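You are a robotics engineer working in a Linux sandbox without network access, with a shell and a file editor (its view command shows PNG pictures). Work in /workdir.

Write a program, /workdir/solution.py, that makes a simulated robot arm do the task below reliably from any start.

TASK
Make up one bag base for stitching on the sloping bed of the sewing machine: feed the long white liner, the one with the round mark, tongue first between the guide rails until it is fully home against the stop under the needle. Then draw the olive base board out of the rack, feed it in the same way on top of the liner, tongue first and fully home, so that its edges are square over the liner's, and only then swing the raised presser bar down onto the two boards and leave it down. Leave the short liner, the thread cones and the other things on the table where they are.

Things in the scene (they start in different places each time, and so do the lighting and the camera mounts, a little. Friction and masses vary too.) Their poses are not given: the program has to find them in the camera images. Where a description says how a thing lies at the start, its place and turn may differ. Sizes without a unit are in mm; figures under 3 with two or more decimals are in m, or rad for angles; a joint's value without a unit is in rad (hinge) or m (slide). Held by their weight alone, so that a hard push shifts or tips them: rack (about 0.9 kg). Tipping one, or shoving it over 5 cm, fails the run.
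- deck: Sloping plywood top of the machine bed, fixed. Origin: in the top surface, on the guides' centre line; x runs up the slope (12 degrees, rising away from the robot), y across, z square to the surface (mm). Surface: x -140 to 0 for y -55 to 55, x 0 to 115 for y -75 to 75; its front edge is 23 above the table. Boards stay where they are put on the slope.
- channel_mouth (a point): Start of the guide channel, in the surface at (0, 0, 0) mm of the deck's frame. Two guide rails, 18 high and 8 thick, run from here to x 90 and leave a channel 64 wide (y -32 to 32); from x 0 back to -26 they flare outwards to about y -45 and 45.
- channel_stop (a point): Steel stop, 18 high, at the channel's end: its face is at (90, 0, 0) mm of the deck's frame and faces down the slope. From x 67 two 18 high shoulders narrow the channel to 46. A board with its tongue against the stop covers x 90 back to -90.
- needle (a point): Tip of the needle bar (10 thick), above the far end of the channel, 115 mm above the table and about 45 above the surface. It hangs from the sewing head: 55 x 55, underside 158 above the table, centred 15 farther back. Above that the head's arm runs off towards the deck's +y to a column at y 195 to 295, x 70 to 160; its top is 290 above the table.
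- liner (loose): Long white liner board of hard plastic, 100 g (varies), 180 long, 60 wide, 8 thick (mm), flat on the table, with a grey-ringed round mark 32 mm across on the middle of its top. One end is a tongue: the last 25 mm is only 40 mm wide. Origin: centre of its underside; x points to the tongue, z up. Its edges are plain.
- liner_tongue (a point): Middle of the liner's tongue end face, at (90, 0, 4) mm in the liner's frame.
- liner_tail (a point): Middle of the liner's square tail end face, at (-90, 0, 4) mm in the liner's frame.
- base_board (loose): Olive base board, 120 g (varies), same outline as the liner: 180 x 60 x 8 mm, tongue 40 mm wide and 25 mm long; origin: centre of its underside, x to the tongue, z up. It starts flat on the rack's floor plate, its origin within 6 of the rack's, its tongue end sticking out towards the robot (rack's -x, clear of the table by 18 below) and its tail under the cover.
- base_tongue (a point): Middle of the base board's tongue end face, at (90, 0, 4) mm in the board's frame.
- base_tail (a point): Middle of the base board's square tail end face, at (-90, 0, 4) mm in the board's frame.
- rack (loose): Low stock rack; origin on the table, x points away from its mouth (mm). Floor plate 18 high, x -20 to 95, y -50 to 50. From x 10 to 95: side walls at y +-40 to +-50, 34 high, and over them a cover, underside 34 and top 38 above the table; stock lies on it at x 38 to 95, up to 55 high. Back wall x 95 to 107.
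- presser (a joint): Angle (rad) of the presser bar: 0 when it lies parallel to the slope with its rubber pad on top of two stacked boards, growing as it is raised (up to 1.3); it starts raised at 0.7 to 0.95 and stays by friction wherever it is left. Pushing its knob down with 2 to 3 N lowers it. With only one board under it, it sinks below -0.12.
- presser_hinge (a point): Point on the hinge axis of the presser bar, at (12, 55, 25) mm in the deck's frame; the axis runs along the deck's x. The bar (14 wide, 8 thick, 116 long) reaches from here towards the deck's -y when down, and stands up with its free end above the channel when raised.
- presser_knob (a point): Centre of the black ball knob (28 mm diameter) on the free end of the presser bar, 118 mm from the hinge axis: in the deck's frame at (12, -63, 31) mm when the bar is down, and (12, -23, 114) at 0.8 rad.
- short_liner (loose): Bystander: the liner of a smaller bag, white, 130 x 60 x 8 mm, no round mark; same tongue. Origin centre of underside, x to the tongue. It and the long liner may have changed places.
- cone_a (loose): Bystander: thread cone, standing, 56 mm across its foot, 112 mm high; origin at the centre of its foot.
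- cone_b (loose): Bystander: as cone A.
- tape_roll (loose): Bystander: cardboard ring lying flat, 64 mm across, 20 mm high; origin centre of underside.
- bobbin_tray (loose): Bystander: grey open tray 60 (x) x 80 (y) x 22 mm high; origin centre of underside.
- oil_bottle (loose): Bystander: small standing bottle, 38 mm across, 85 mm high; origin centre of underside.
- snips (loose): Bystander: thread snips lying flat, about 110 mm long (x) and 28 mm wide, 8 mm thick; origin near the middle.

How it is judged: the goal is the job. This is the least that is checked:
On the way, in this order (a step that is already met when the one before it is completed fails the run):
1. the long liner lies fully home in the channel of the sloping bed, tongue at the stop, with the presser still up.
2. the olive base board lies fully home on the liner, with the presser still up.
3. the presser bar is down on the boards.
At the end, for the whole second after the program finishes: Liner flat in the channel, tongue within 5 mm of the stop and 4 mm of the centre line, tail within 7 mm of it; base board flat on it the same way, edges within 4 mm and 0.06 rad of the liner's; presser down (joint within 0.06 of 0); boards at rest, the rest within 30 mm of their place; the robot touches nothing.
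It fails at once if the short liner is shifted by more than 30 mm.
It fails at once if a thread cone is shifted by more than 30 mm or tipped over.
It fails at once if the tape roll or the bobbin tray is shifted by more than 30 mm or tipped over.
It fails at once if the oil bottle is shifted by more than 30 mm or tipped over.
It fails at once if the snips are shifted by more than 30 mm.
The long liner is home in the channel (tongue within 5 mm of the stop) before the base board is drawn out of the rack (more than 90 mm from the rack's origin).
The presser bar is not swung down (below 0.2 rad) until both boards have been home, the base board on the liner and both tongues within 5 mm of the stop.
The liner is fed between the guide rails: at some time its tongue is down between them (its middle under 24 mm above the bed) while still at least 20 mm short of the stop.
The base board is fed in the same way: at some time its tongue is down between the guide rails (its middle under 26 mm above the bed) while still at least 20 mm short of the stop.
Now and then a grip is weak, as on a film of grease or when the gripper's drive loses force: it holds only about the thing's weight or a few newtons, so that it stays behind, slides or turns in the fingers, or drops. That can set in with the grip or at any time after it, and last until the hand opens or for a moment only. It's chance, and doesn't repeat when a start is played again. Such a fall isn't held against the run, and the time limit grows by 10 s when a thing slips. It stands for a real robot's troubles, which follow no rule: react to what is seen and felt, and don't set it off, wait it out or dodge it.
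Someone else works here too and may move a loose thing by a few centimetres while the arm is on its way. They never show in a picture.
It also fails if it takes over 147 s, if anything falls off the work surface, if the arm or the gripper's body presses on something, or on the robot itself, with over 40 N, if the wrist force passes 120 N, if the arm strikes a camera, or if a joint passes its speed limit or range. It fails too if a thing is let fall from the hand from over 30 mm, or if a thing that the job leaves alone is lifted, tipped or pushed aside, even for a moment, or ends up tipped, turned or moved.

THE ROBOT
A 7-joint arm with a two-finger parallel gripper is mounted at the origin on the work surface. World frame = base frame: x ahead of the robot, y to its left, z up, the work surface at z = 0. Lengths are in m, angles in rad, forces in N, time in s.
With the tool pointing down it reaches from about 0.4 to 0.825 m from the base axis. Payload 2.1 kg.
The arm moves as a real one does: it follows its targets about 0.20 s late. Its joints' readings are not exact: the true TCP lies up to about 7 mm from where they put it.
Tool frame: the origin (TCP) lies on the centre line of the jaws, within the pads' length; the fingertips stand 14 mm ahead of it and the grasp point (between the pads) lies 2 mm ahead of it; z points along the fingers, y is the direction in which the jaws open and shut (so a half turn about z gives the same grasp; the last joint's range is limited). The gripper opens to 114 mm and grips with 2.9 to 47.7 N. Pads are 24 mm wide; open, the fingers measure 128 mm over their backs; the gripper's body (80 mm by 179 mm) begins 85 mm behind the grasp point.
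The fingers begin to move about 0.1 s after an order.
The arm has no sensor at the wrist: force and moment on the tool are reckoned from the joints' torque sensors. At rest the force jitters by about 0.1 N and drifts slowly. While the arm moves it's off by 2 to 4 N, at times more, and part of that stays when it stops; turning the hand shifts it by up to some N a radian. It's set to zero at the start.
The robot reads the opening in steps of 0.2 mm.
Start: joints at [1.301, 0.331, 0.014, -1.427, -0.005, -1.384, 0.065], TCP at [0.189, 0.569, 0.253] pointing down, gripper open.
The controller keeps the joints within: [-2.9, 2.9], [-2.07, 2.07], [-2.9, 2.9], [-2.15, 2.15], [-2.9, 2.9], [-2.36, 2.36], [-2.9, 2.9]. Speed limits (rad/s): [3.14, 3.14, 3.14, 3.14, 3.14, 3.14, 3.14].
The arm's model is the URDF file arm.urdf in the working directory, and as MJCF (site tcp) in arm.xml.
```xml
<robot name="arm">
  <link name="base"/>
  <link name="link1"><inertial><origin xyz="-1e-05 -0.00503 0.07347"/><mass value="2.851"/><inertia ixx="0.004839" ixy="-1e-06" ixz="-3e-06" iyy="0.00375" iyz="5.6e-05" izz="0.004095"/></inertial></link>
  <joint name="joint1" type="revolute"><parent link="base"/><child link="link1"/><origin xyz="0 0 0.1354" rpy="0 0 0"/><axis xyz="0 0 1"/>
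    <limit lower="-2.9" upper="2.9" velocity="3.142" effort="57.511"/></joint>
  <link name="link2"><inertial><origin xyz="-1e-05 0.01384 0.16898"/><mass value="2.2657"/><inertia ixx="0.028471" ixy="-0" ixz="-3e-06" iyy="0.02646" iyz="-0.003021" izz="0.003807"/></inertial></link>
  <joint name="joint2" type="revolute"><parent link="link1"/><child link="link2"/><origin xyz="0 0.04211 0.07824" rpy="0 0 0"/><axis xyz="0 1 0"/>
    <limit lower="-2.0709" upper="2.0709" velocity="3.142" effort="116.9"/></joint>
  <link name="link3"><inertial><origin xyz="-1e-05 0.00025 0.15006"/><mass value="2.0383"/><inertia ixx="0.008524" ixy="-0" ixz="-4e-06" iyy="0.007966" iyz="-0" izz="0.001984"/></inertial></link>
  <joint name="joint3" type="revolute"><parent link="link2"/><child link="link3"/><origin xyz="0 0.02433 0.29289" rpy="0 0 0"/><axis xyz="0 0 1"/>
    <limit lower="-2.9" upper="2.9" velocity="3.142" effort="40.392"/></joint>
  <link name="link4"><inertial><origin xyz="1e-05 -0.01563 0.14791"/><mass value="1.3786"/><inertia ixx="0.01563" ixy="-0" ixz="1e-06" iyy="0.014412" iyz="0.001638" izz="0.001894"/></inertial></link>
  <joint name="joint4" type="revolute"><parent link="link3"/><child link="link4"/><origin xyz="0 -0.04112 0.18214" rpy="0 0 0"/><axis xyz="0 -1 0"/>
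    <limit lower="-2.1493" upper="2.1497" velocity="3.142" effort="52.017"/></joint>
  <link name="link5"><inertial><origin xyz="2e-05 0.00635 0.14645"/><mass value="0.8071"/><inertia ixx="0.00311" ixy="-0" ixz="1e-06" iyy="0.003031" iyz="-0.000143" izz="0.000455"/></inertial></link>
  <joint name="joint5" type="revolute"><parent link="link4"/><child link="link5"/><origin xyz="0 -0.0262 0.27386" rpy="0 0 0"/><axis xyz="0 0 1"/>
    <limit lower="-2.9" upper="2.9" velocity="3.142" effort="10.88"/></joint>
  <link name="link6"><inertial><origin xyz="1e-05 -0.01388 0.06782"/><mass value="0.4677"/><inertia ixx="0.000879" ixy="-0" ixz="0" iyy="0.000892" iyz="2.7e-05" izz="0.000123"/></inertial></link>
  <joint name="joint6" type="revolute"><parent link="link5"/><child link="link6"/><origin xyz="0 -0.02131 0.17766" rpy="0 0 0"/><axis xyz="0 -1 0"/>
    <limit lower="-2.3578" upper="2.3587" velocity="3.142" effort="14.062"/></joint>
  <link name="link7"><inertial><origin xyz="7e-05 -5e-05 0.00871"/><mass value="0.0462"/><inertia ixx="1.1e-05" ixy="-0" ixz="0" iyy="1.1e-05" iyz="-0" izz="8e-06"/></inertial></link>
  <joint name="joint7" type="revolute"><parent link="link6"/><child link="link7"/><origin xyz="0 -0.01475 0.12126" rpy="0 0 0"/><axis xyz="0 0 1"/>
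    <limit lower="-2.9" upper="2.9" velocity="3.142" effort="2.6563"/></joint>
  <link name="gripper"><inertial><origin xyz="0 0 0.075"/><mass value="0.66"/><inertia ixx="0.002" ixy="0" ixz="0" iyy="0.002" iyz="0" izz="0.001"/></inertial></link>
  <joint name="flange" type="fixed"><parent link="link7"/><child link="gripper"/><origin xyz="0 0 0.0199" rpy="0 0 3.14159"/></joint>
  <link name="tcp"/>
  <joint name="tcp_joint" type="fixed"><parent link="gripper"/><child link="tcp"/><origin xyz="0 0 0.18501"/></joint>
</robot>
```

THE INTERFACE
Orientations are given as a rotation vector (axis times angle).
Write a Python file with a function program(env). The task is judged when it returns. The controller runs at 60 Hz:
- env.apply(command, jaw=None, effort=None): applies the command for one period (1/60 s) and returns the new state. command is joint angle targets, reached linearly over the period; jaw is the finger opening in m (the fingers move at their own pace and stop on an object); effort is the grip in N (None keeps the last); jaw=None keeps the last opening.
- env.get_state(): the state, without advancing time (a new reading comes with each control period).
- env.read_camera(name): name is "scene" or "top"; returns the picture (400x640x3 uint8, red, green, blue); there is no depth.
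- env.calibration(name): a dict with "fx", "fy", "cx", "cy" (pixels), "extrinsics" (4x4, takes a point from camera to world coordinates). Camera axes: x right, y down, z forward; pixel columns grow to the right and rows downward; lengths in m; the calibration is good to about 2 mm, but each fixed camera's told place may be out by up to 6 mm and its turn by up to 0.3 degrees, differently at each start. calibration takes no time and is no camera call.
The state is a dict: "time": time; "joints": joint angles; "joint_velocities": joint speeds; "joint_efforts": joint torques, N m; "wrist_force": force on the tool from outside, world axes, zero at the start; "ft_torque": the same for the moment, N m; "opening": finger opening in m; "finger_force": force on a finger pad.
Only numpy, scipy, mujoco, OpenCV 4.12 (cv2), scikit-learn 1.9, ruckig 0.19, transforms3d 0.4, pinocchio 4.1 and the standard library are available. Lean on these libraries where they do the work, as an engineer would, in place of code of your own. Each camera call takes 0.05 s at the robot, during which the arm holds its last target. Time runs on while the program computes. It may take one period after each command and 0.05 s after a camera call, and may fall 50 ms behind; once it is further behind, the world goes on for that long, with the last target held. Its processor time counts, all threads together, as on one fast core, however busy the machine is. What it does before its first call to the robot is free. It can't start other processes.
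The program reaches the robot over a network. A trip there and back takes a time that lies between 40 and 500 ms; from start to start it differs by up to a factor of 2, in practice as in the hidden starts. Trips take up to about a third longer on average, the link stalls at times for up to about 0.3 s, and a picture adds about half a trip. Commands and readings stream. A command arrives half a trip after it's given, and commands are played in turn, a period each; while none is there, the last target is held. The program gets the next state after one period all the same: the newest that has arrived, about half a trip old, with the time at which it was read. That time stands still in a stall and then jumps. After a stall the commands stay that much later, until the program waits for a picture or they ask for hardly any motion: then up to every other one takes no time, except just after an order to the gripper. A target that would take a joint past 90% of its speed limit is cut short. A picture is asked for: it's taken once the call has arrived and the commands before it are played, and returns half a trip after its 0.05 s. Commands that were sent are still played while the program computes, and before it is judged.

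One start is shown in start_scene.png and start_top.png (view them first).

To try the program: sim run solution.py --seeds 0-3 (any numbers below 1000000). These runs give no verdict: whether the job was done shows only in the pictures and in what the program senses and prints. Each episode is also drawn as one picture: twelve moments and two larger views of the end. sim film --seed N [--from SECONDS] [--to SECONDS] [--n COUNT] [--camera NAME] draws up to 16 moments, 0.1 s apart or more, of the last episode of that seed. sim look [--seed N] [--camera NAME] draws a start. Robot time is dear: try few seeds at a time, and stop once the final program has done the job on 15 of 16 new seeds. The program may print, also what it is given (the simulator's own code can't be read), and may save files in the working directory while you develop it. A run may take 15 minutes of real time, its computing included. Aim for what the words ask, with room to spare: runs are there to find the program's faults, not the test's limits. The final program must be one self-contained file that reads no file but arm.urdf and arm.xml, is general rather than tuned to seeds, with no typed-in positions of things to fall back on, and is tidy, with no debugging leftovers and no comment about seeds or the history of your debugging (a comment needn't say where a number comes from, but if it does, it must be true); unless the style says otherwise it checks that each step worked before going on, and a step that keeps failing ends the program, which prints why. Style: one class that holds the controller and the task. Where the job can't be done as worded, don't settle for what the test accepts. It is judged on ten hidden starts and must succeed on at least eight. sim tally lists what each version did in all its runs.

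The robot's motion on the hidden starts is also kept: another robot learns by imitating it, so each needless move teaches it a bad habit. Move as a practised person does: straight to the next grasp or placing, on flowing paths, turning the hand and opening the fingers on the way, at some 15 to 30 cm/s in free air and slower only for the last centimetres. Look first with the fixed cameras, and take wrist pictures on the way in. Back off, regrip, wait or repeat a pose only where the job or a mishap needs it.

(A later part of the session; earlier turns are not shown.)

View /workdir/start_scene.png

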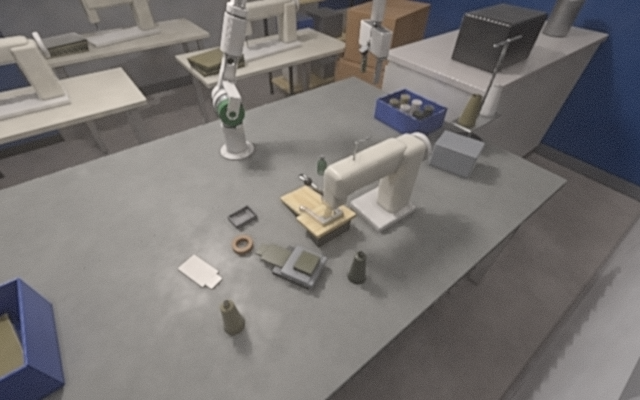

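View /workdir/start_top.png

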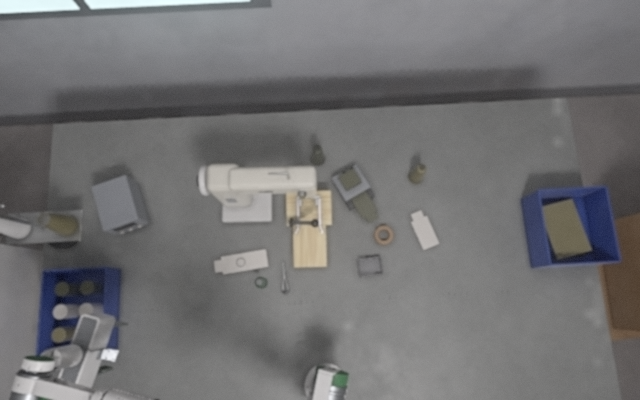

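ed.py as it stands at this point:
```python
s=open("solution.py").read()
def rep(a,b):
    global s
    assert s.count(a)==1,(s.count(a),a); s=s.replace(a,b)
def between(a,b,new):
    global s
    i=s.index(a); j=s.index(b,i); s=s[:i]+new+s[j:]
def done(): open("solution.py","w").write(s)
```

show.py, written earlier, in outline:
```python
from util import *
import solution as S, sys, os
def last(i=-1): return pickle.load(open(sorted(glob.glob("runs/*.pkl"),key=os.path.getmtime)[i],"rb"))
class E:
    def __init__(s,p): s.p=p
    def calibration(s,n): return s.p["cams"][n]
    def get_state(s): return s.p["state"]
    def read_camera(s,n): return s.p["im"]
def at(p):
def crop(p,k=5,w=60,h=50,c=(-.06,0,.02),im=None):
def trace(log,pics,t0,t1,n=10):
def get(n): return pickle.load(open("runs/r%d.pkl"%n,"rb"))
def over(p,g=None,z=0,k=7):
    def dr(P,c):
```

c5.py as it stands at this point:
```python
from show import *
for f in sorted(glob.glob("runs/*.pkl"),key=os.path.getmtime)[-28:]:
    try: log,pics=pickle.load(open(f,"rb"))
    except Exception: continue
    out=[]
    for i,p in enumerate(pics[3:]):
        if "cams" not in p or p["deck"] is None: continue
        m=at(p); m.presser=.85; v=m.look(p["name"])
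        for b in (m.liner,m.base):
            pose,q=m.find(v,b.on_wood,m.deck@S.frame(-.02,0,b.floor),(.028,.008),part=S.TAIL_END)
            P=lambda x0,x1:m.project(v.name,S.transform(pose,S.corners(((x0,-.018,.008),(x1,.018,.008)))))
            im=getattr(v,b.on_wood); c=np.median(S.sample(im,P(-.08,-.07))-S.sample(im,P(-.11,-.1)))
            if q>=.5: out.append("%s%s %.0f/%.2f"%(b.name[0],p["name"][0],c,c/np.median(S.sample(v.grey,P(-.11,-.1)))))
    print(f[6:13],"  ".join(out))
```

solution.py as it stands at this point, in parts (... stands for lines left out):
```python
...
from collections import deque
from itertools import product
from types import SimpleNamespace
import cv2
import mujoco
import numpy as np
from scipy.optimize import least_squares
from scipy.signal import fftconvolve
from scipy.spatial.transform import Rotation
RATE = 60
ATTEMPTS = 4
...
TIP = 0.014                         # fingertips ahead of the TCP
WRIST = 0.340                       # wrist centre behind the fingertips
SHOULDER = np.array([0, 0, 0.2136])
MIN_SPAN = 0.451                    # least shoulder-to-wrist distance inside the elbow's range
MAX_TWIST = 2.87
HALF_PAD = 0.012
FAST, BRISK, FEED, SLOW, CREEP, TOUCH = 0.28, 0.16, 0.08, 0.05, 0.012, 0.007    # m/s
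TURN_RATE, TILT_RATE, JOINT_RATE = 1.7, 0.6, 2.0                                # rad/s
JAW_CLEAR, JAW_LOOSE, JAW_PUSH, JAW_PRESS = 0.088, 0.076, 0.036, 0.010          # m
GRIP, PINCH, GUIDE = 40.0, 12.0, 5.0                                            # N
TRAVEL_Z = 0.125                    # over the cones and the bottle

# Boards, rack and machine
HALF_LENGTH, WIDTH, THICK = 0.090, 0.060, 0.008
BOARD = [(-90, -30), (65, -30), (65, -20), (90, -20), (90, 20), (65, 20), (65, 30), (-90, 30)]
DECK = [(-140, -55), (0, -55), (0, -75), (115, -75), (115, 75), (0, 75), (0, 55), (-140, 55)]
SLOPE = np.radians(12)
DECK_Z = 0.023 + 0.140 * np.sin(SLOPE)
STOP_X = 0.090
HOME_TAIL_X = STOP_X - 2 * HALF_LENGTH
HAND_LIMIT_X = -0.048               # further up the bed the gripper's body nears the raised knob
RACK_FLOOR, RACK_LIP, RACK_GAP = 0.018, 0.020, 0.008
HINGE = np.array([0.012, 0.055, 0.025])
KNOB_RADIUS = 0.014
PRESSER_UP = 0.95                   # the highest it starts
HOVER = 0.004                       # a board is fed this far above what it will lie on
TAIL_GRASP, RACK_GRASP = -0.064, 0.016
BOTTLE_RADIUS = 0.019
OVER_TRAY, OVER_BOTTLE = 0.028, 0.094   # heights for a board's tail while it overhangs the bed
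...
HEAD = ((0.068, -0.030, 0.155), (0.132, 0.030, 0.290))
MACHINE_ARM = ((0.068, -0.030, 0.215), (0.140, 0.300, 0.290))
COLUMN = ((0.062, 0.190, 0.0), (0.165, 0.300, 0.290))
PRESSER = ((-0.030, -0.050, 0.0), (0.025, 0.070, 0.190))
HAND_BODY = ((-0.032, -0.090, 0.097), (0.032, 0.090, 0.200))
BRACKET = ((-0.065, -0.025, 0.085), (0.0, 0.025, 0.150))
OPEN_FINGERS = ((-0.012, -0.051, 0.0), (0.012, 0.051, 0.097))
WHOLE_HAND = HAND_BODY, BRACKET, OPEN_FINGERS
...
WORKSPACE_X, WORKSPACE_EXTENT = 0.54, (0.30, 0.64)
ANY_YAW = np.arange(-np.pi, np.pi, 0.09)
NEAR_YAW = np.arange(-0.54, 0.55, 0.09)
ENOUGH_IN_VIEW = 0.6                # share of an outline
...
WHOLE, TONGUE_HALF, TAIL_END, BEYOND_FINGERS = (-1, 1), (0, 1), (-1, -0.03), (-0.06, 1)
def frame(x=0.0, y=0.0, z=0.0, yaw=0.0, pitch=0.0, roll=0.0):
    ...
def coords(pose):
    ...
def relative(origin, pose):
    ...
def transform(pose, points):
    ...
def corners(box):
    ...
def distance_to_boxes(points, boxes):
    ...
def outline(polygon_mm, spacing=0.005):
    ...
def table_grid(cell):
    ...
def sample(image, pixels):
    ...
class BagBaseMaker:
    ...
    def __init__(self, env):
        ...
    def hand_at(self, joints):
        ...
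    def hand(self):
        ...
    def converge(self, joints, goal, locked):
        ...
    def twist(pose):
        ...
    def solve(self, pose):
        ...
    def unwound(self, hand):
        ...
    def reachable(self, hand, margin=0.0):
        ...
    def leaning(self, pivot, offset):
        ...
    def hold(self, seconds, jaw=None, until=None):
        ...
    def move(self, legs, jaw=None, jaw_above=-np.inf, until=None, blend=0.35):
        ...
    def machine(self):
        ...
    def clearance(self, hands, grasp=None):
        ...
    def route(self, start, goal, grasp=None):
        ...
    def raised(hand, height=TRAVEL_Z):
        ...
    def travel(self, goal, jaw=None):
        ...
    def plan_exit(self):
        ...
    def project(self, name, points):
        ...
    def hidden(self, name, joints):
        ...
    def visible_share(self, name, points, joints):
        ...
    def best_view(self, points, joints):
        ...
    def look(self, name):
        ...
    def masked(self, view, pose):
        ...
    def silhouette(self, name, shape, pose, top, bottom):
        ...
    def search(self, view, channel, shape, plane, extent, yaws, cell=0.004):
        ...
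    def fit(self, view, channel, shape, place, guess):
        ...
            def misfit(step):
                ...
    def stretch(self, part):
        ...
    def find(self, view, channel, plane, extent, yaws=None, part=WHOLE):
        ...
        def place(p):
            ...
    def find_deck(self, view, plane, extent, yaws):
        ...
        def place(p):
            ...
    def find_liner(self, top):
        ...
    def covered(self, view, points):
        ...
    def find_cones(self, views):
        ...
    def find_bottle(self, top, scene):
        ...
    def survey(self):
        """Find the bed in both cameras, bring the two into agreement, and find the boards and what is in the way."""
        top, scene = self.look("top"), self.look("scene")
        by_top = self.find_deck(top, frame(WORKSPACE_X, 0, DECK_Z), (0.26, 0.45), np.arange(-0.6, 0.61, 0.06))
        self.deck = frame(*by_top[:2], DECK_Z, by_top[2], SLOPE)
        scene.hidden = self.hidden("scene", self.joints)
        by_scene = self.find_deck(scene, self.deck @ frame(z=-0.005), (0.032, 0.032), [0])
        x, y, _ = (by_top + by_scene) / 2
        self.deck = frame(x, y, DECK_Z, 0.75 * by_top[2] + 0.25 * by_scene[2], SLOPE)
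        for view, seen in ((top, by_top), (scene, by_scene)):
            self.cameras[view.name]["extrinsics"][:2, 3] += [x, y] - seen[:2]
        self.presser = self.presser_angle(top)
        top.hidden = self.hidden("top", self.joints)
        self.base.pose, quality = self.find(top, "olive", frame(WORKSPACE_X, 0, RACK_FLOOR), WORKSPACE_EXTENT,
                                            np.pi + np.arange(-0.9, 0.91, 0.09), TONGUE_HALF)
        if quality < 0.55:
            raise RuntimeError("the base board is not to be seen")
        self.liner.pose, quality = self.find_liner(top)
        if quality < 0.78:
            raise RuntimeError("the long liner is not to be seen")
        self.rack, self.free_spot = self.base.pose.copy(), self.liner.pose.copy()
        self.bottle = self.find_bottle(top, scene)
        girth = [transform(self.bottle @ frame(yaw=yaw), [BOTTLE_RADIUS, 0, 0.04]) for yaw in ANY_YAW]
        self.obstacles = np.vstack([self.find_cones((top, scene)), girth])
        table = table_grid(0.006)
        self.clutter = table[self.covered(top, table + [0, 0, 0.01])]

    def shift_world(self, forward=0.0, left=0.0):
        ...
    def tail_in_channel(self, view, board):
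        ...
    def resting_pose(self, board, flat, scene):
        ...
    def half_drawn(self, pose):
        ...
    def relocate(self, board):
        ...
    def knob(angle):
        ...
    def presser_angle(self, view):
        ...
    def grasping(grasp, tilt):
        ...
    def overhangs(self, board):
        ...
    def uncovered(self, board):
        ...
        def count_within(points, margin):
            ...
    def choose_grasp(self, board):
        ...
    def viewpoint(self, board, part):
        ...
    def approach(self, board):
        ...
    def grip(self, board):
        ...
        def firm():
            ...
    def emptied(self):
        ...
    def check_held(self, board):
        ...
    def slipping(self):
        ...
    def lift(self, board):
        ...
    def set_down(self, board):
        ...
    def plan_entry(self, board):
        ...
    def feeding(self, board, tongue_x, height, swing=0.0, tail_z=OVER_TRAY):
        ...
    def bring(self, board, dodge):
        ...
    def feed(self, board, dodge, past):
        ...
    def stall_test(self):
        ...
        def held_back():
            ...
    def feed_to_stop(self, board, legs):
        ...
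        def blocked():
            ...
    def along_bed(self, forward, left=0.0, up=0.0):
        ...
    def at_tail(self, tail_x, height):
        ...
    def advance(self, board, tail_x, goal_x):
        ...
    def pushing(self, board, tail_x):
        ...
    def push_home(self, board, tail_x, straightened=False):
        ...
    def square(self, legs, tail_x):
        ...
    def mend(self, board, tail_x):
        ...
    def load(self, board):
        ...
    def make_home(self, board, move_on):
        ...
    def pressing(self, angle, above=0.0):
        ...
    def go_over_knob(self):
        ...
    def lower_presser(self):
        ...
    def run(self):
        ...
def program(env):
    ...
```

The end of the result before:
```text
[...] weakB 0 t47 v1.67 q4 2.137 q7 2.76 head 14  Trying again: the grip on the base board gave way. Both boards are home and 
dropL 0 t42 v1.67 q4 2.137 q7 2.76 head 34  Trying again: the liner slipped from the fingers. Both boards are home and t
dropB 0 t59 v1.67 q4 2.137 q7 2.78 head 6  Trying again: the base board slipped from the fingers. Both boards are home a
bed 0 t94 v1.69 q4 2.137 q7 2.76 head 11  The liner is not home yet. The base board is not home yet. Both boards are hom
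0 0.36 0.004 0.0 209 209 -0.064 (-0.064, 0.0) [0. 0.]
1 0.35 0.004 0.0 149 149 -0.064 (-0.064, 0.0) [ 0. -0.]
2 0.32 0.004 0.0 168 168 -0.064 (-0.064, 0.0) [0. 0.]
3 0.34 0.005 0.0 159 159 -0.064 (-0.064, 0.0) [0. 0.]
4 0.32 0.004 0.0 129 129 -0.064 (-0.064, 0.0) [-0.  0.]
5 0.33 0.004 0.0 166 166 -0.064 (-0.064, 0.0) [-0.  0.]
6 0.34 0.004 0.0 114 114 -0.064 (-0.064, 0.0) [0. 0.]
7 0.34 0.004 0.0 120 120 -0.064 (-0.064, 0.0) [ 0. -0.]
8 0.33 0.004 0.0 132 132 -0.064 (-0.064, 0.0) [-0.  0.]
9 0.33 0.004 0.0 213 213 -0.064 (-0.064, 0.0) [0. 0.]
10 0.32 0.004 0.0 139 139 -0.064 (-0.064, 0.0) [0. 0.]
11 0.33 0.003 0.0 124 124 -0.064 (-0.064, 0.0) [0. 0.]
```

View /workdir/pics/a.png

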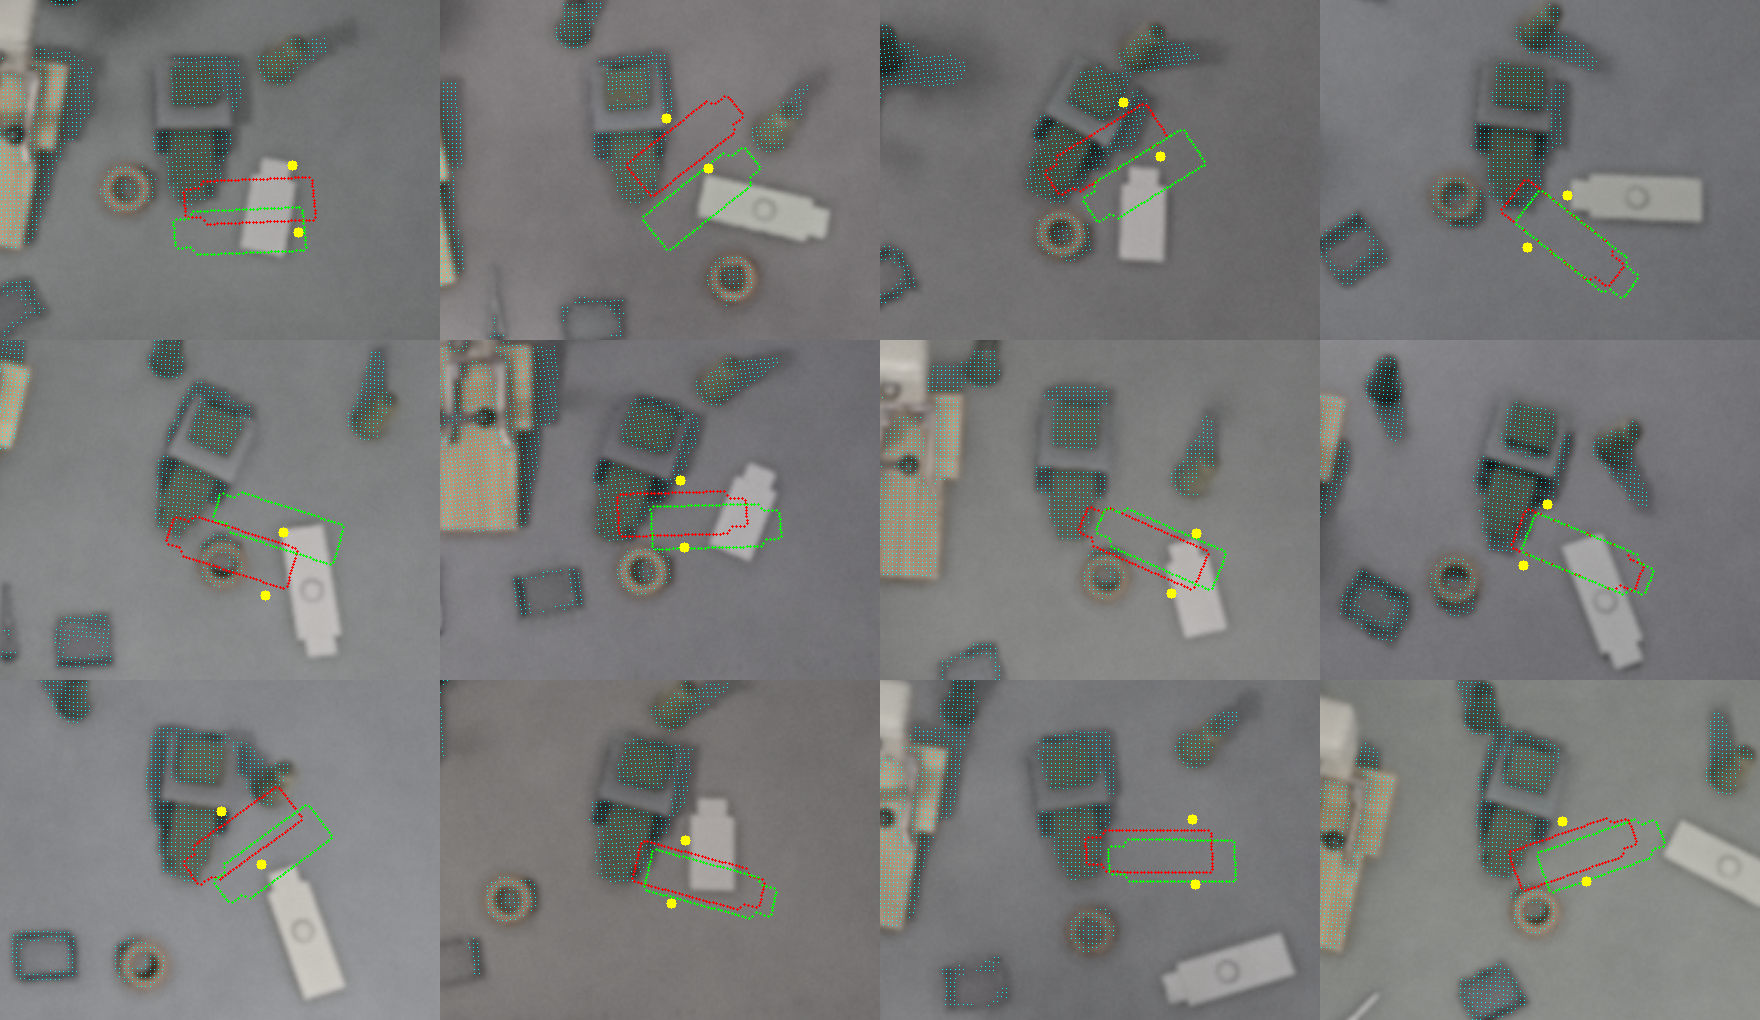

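```bash
cd /workdir && cat > e1.py <<'E'
from ed import *
rep('''        self.obstacles = np.vstack([self.find_cones((top, scene)), girth])
        table = table_grid(0.006)
        self.clutter = table[self.covered(top, table + [0, 0, 0.01])]
''','''        low = table_grid(0.006) + [0, 0, 0.015]
        cardboard = low[sample(top.yellow, self.project("top", low)) > 25]
        self.obstacles = np.vstack([self.find_cones((top, scene)), girth, cardboard,
                                    transform(self.rack, outline(RACK)[0])])
        self.clutter = low[self.covered(top, low)]
''')
rep('''SLOPE = np''','''RACK = [(-107, -50), (20, -50), (20, 50), (-107, 50)]       # in the frame of the board that lies in it
SLOPE = np''')
done()
E
python e1.py; python o2.py; python mock.py nom dropB bed | grep -i "crash\|error\| 0 t" | cut -c1-100; python - <<'E'
from show import *
for f in sorted(glob.glob("runs/*.pkl"),key=os.path.getmtime)[-4:]:
    L,P=pickle.load(open(f,"rb"))
    class E2(E):
        def read_camera(s,k): return P[0 if k=="top" else 1]["im"]
    m=S.BagBaseMaker(E2(P[0])); m.survey(); v=m.look("top")
    print(m.choose_grasp(m.liner),"liner yellow %.1f"%S.sample(v.yellow,m.project("top",S.transform(m.liner.pose,m.edge[0]*.8))).max())
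for k in range(12):
    d=load(k)
    class E3:
        def calibration(s,n): return d[n+"_cal"]
        def get_state(s): return d["state"]
        def read_camera(s,n): return d[n][0]
    m=S.BagBaseMaker(E3()); m.survey(); v=m.look("top"); print("%.0f"%S.sample(v.yellow,m.project("top",S.transform(m.liner.pose,m.edge[0]*.8))).max(),end=" ")
E
```

```text
0 0.24 0.003 0.0 944 209 -0.064 (-0.064, 0.0) [0. 0.]
1 0.34 0.004 0.0 939 149 -0.064 (-0.064, 0.0) [ 0. -0.]
2 0.37 0.005 0.0 879 168 -0.064 (-0.064, 0.0) [0. 0.]
3 0.36 0.006 0.0 671 159 -0.064 (-0.064, 0.0) [0. 0.]
4 0.36 0.003 0.0 877 129 -0.064 (-0.064, 0.0) [-0.  0.]
5 0.34 0.004 0.0 903 166 -0.064 (-0.064, 0.0) [-0.  0.]
6 0.40 0.004 0.0 556 114 -0.064 (-0.064, 0.0) [0. 0.]
7 0.39 0.004 0.0 758 120 -0.064 (-0.064, 0.0) [ 0. -0.]
8 0.30 0.004 0.0 766 132 -0.064 (-0.064, 0.0) [-0.  0.]
9 0.35 0.005 0.0 898 213 -0.064 (-0.064, 0.0) [0. 0.]
10 0.39 0.004 0.0 785 139 -0.064 (-0.064, 0.0) [0. 0.]
11 0.34 0.005 0.0 697 124 -0.064 (-0.064, 0.0) [0. 0.]
nom 0 t35 v1.67 q4 2.137 q7 2.76 head 34  Both boards are home and the presser is down. 
dropB 0 t60 v1.67 q4 2.137 q7 2.81 head 0  Trying again: the base board slipped from the fingers. Bo
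bed 0 t94 v1.69 q4 2.137 q7 2.76 head 11  The liner is not home yet. The base board is not home yet.
(-0.064, 0.0) liner yellow 4.7
(-0.064, 0.0) liner yellow 1.1
(-0.064, 0.0) liner yellow 1.1
(-0.064, 0.0) liner yellow 3.0
5 7 3 10 5 3 1 5 11 1 4 3
```

```bash
cd /workdir && cat > force.py <<'E'

_cg=_M.choose_grasp
_M.choose_grasp=lambda s,b:(0.0,0.0) if b is s.liner else _cg(s,b)
E
./mkdev.sh force.py; sim run dev.py --seeds 3 | grep -v "pic "; sim tally | tail -2 | head -1; sim run solution.py --seeds 125; sim tally | tail -1
```

```text
seed 3: ran (50.73 s, 0.29 s of it while the program computed)
  peaks (forces smoothed over 0.04 s; joint_speed as a share of its limit): {'wrist_N': 17.73, 'joint_speed': 0.42}; upsets: ['liner was moved 25 mm at 5.2 s']
  printed:
     1.2 presser 0.86
     9.7 gripped table 0 z1.6 open 59.7
     9.7 bottle [-202.3   45.4] swing 4.4 z 28 past 7
     21.7 push from -144 True 0.5
     25.2 tail -91.0
     27.1 gripped rack 16 z1.6 open 59.7
     27.1 bottle [-202.3   45.4] swing 4.4 z 28 past 7
     39.2 push from -155 True -1.4
     42.9 tail -88.3
     47.1 presser -0.00
     47.1 pressed 8.5 N at [ 0.6 -4.  -3.2]
    Both boards are home and the presser is down.
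    FINAL t=47.1 tail x -91.9 y 1.6 q 1.00 presser 0.08
    runs/r2311349.pkl deck [561.1 196.2   2. ] qmax [214. 278.]
seed 3 drawn, picture: /workdir/pics/film_87_3.png
1 run
version 32, dev.py: 1 runs, on seeds 3; peak wrist force 18 N, highest fall 1 mm, largest shift of a thing to be left alone 0 mm
seed 125: ran (42.89 s, 0.21 s of it while the program computed)
  peaks (forces smoothed over 0.04 s; joint_speed as a share of its limit): {'wrist_N': 19.1, 'joint_speed': 0.57}; upsets: ['liner was moved 32 mm at 4.6 s']
  printed:
    Both boards are home and the presser is down.
seed 125 drawn, picture: /workdir/pics/film_88_125.png
1 run
version 33, solution.py as it stands: 1 runs, on seeds 125; peak wrist force 19 N, highest fall 1 mm, largest shift of a thing to be left alone 0 mm
```

```bash
cd /workdir && sim run solution.py --seeds 200-203 | grep -v drawn; sim tally | tail -1
```

```text
seed 200: ran (45.93 s, 0.21 s of it while the program computed)
  peaks (forces smoothed over 0.04 s; joint_speed as a share of its limit): {'wrist_N': 19.31, 'joint_speed': 0.56}
  printed:
    Both boards are home and the presser is down.
seed 201: ran (43.27 s, 0.19 s of it while the program computed)
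  peaks (forces smoothed over 0.04 s; joint_speed as a share of its limit): {'wrist_N': 20.8, 'joint_speed': 0.51}
  printed:
    Both boards are home and the presser is down.
seed 202: ran (38.21 s, 0.23 s of it while the program computed)
  peaks (forces smoothed over 0.04 s; joint_speed as a share of its limit): {'wrist_N': 16.92, 'joint_speed': 0.49}
  printed:
    Both boards are home and the presser is down.
seed 203: ran (41.58 s, 0.19 s of it while the program computed)
  peaks (forces smoothed over 0.04 s; joint_speed as a share of its limit): {'wrist_N': 17.59, 'joint_speed': 0.51}; upsets: ['liner was moved 23 mm at 4.7 s']
  printed:
    Both boards are home and the presser is down.
4 run
version 33, solution.py as it stands: 5 runs, on seeds 125,200-203; peak wrist force 21 N, highest fall 1 mm, largest shift of a thing to be left alone 0 mm
```

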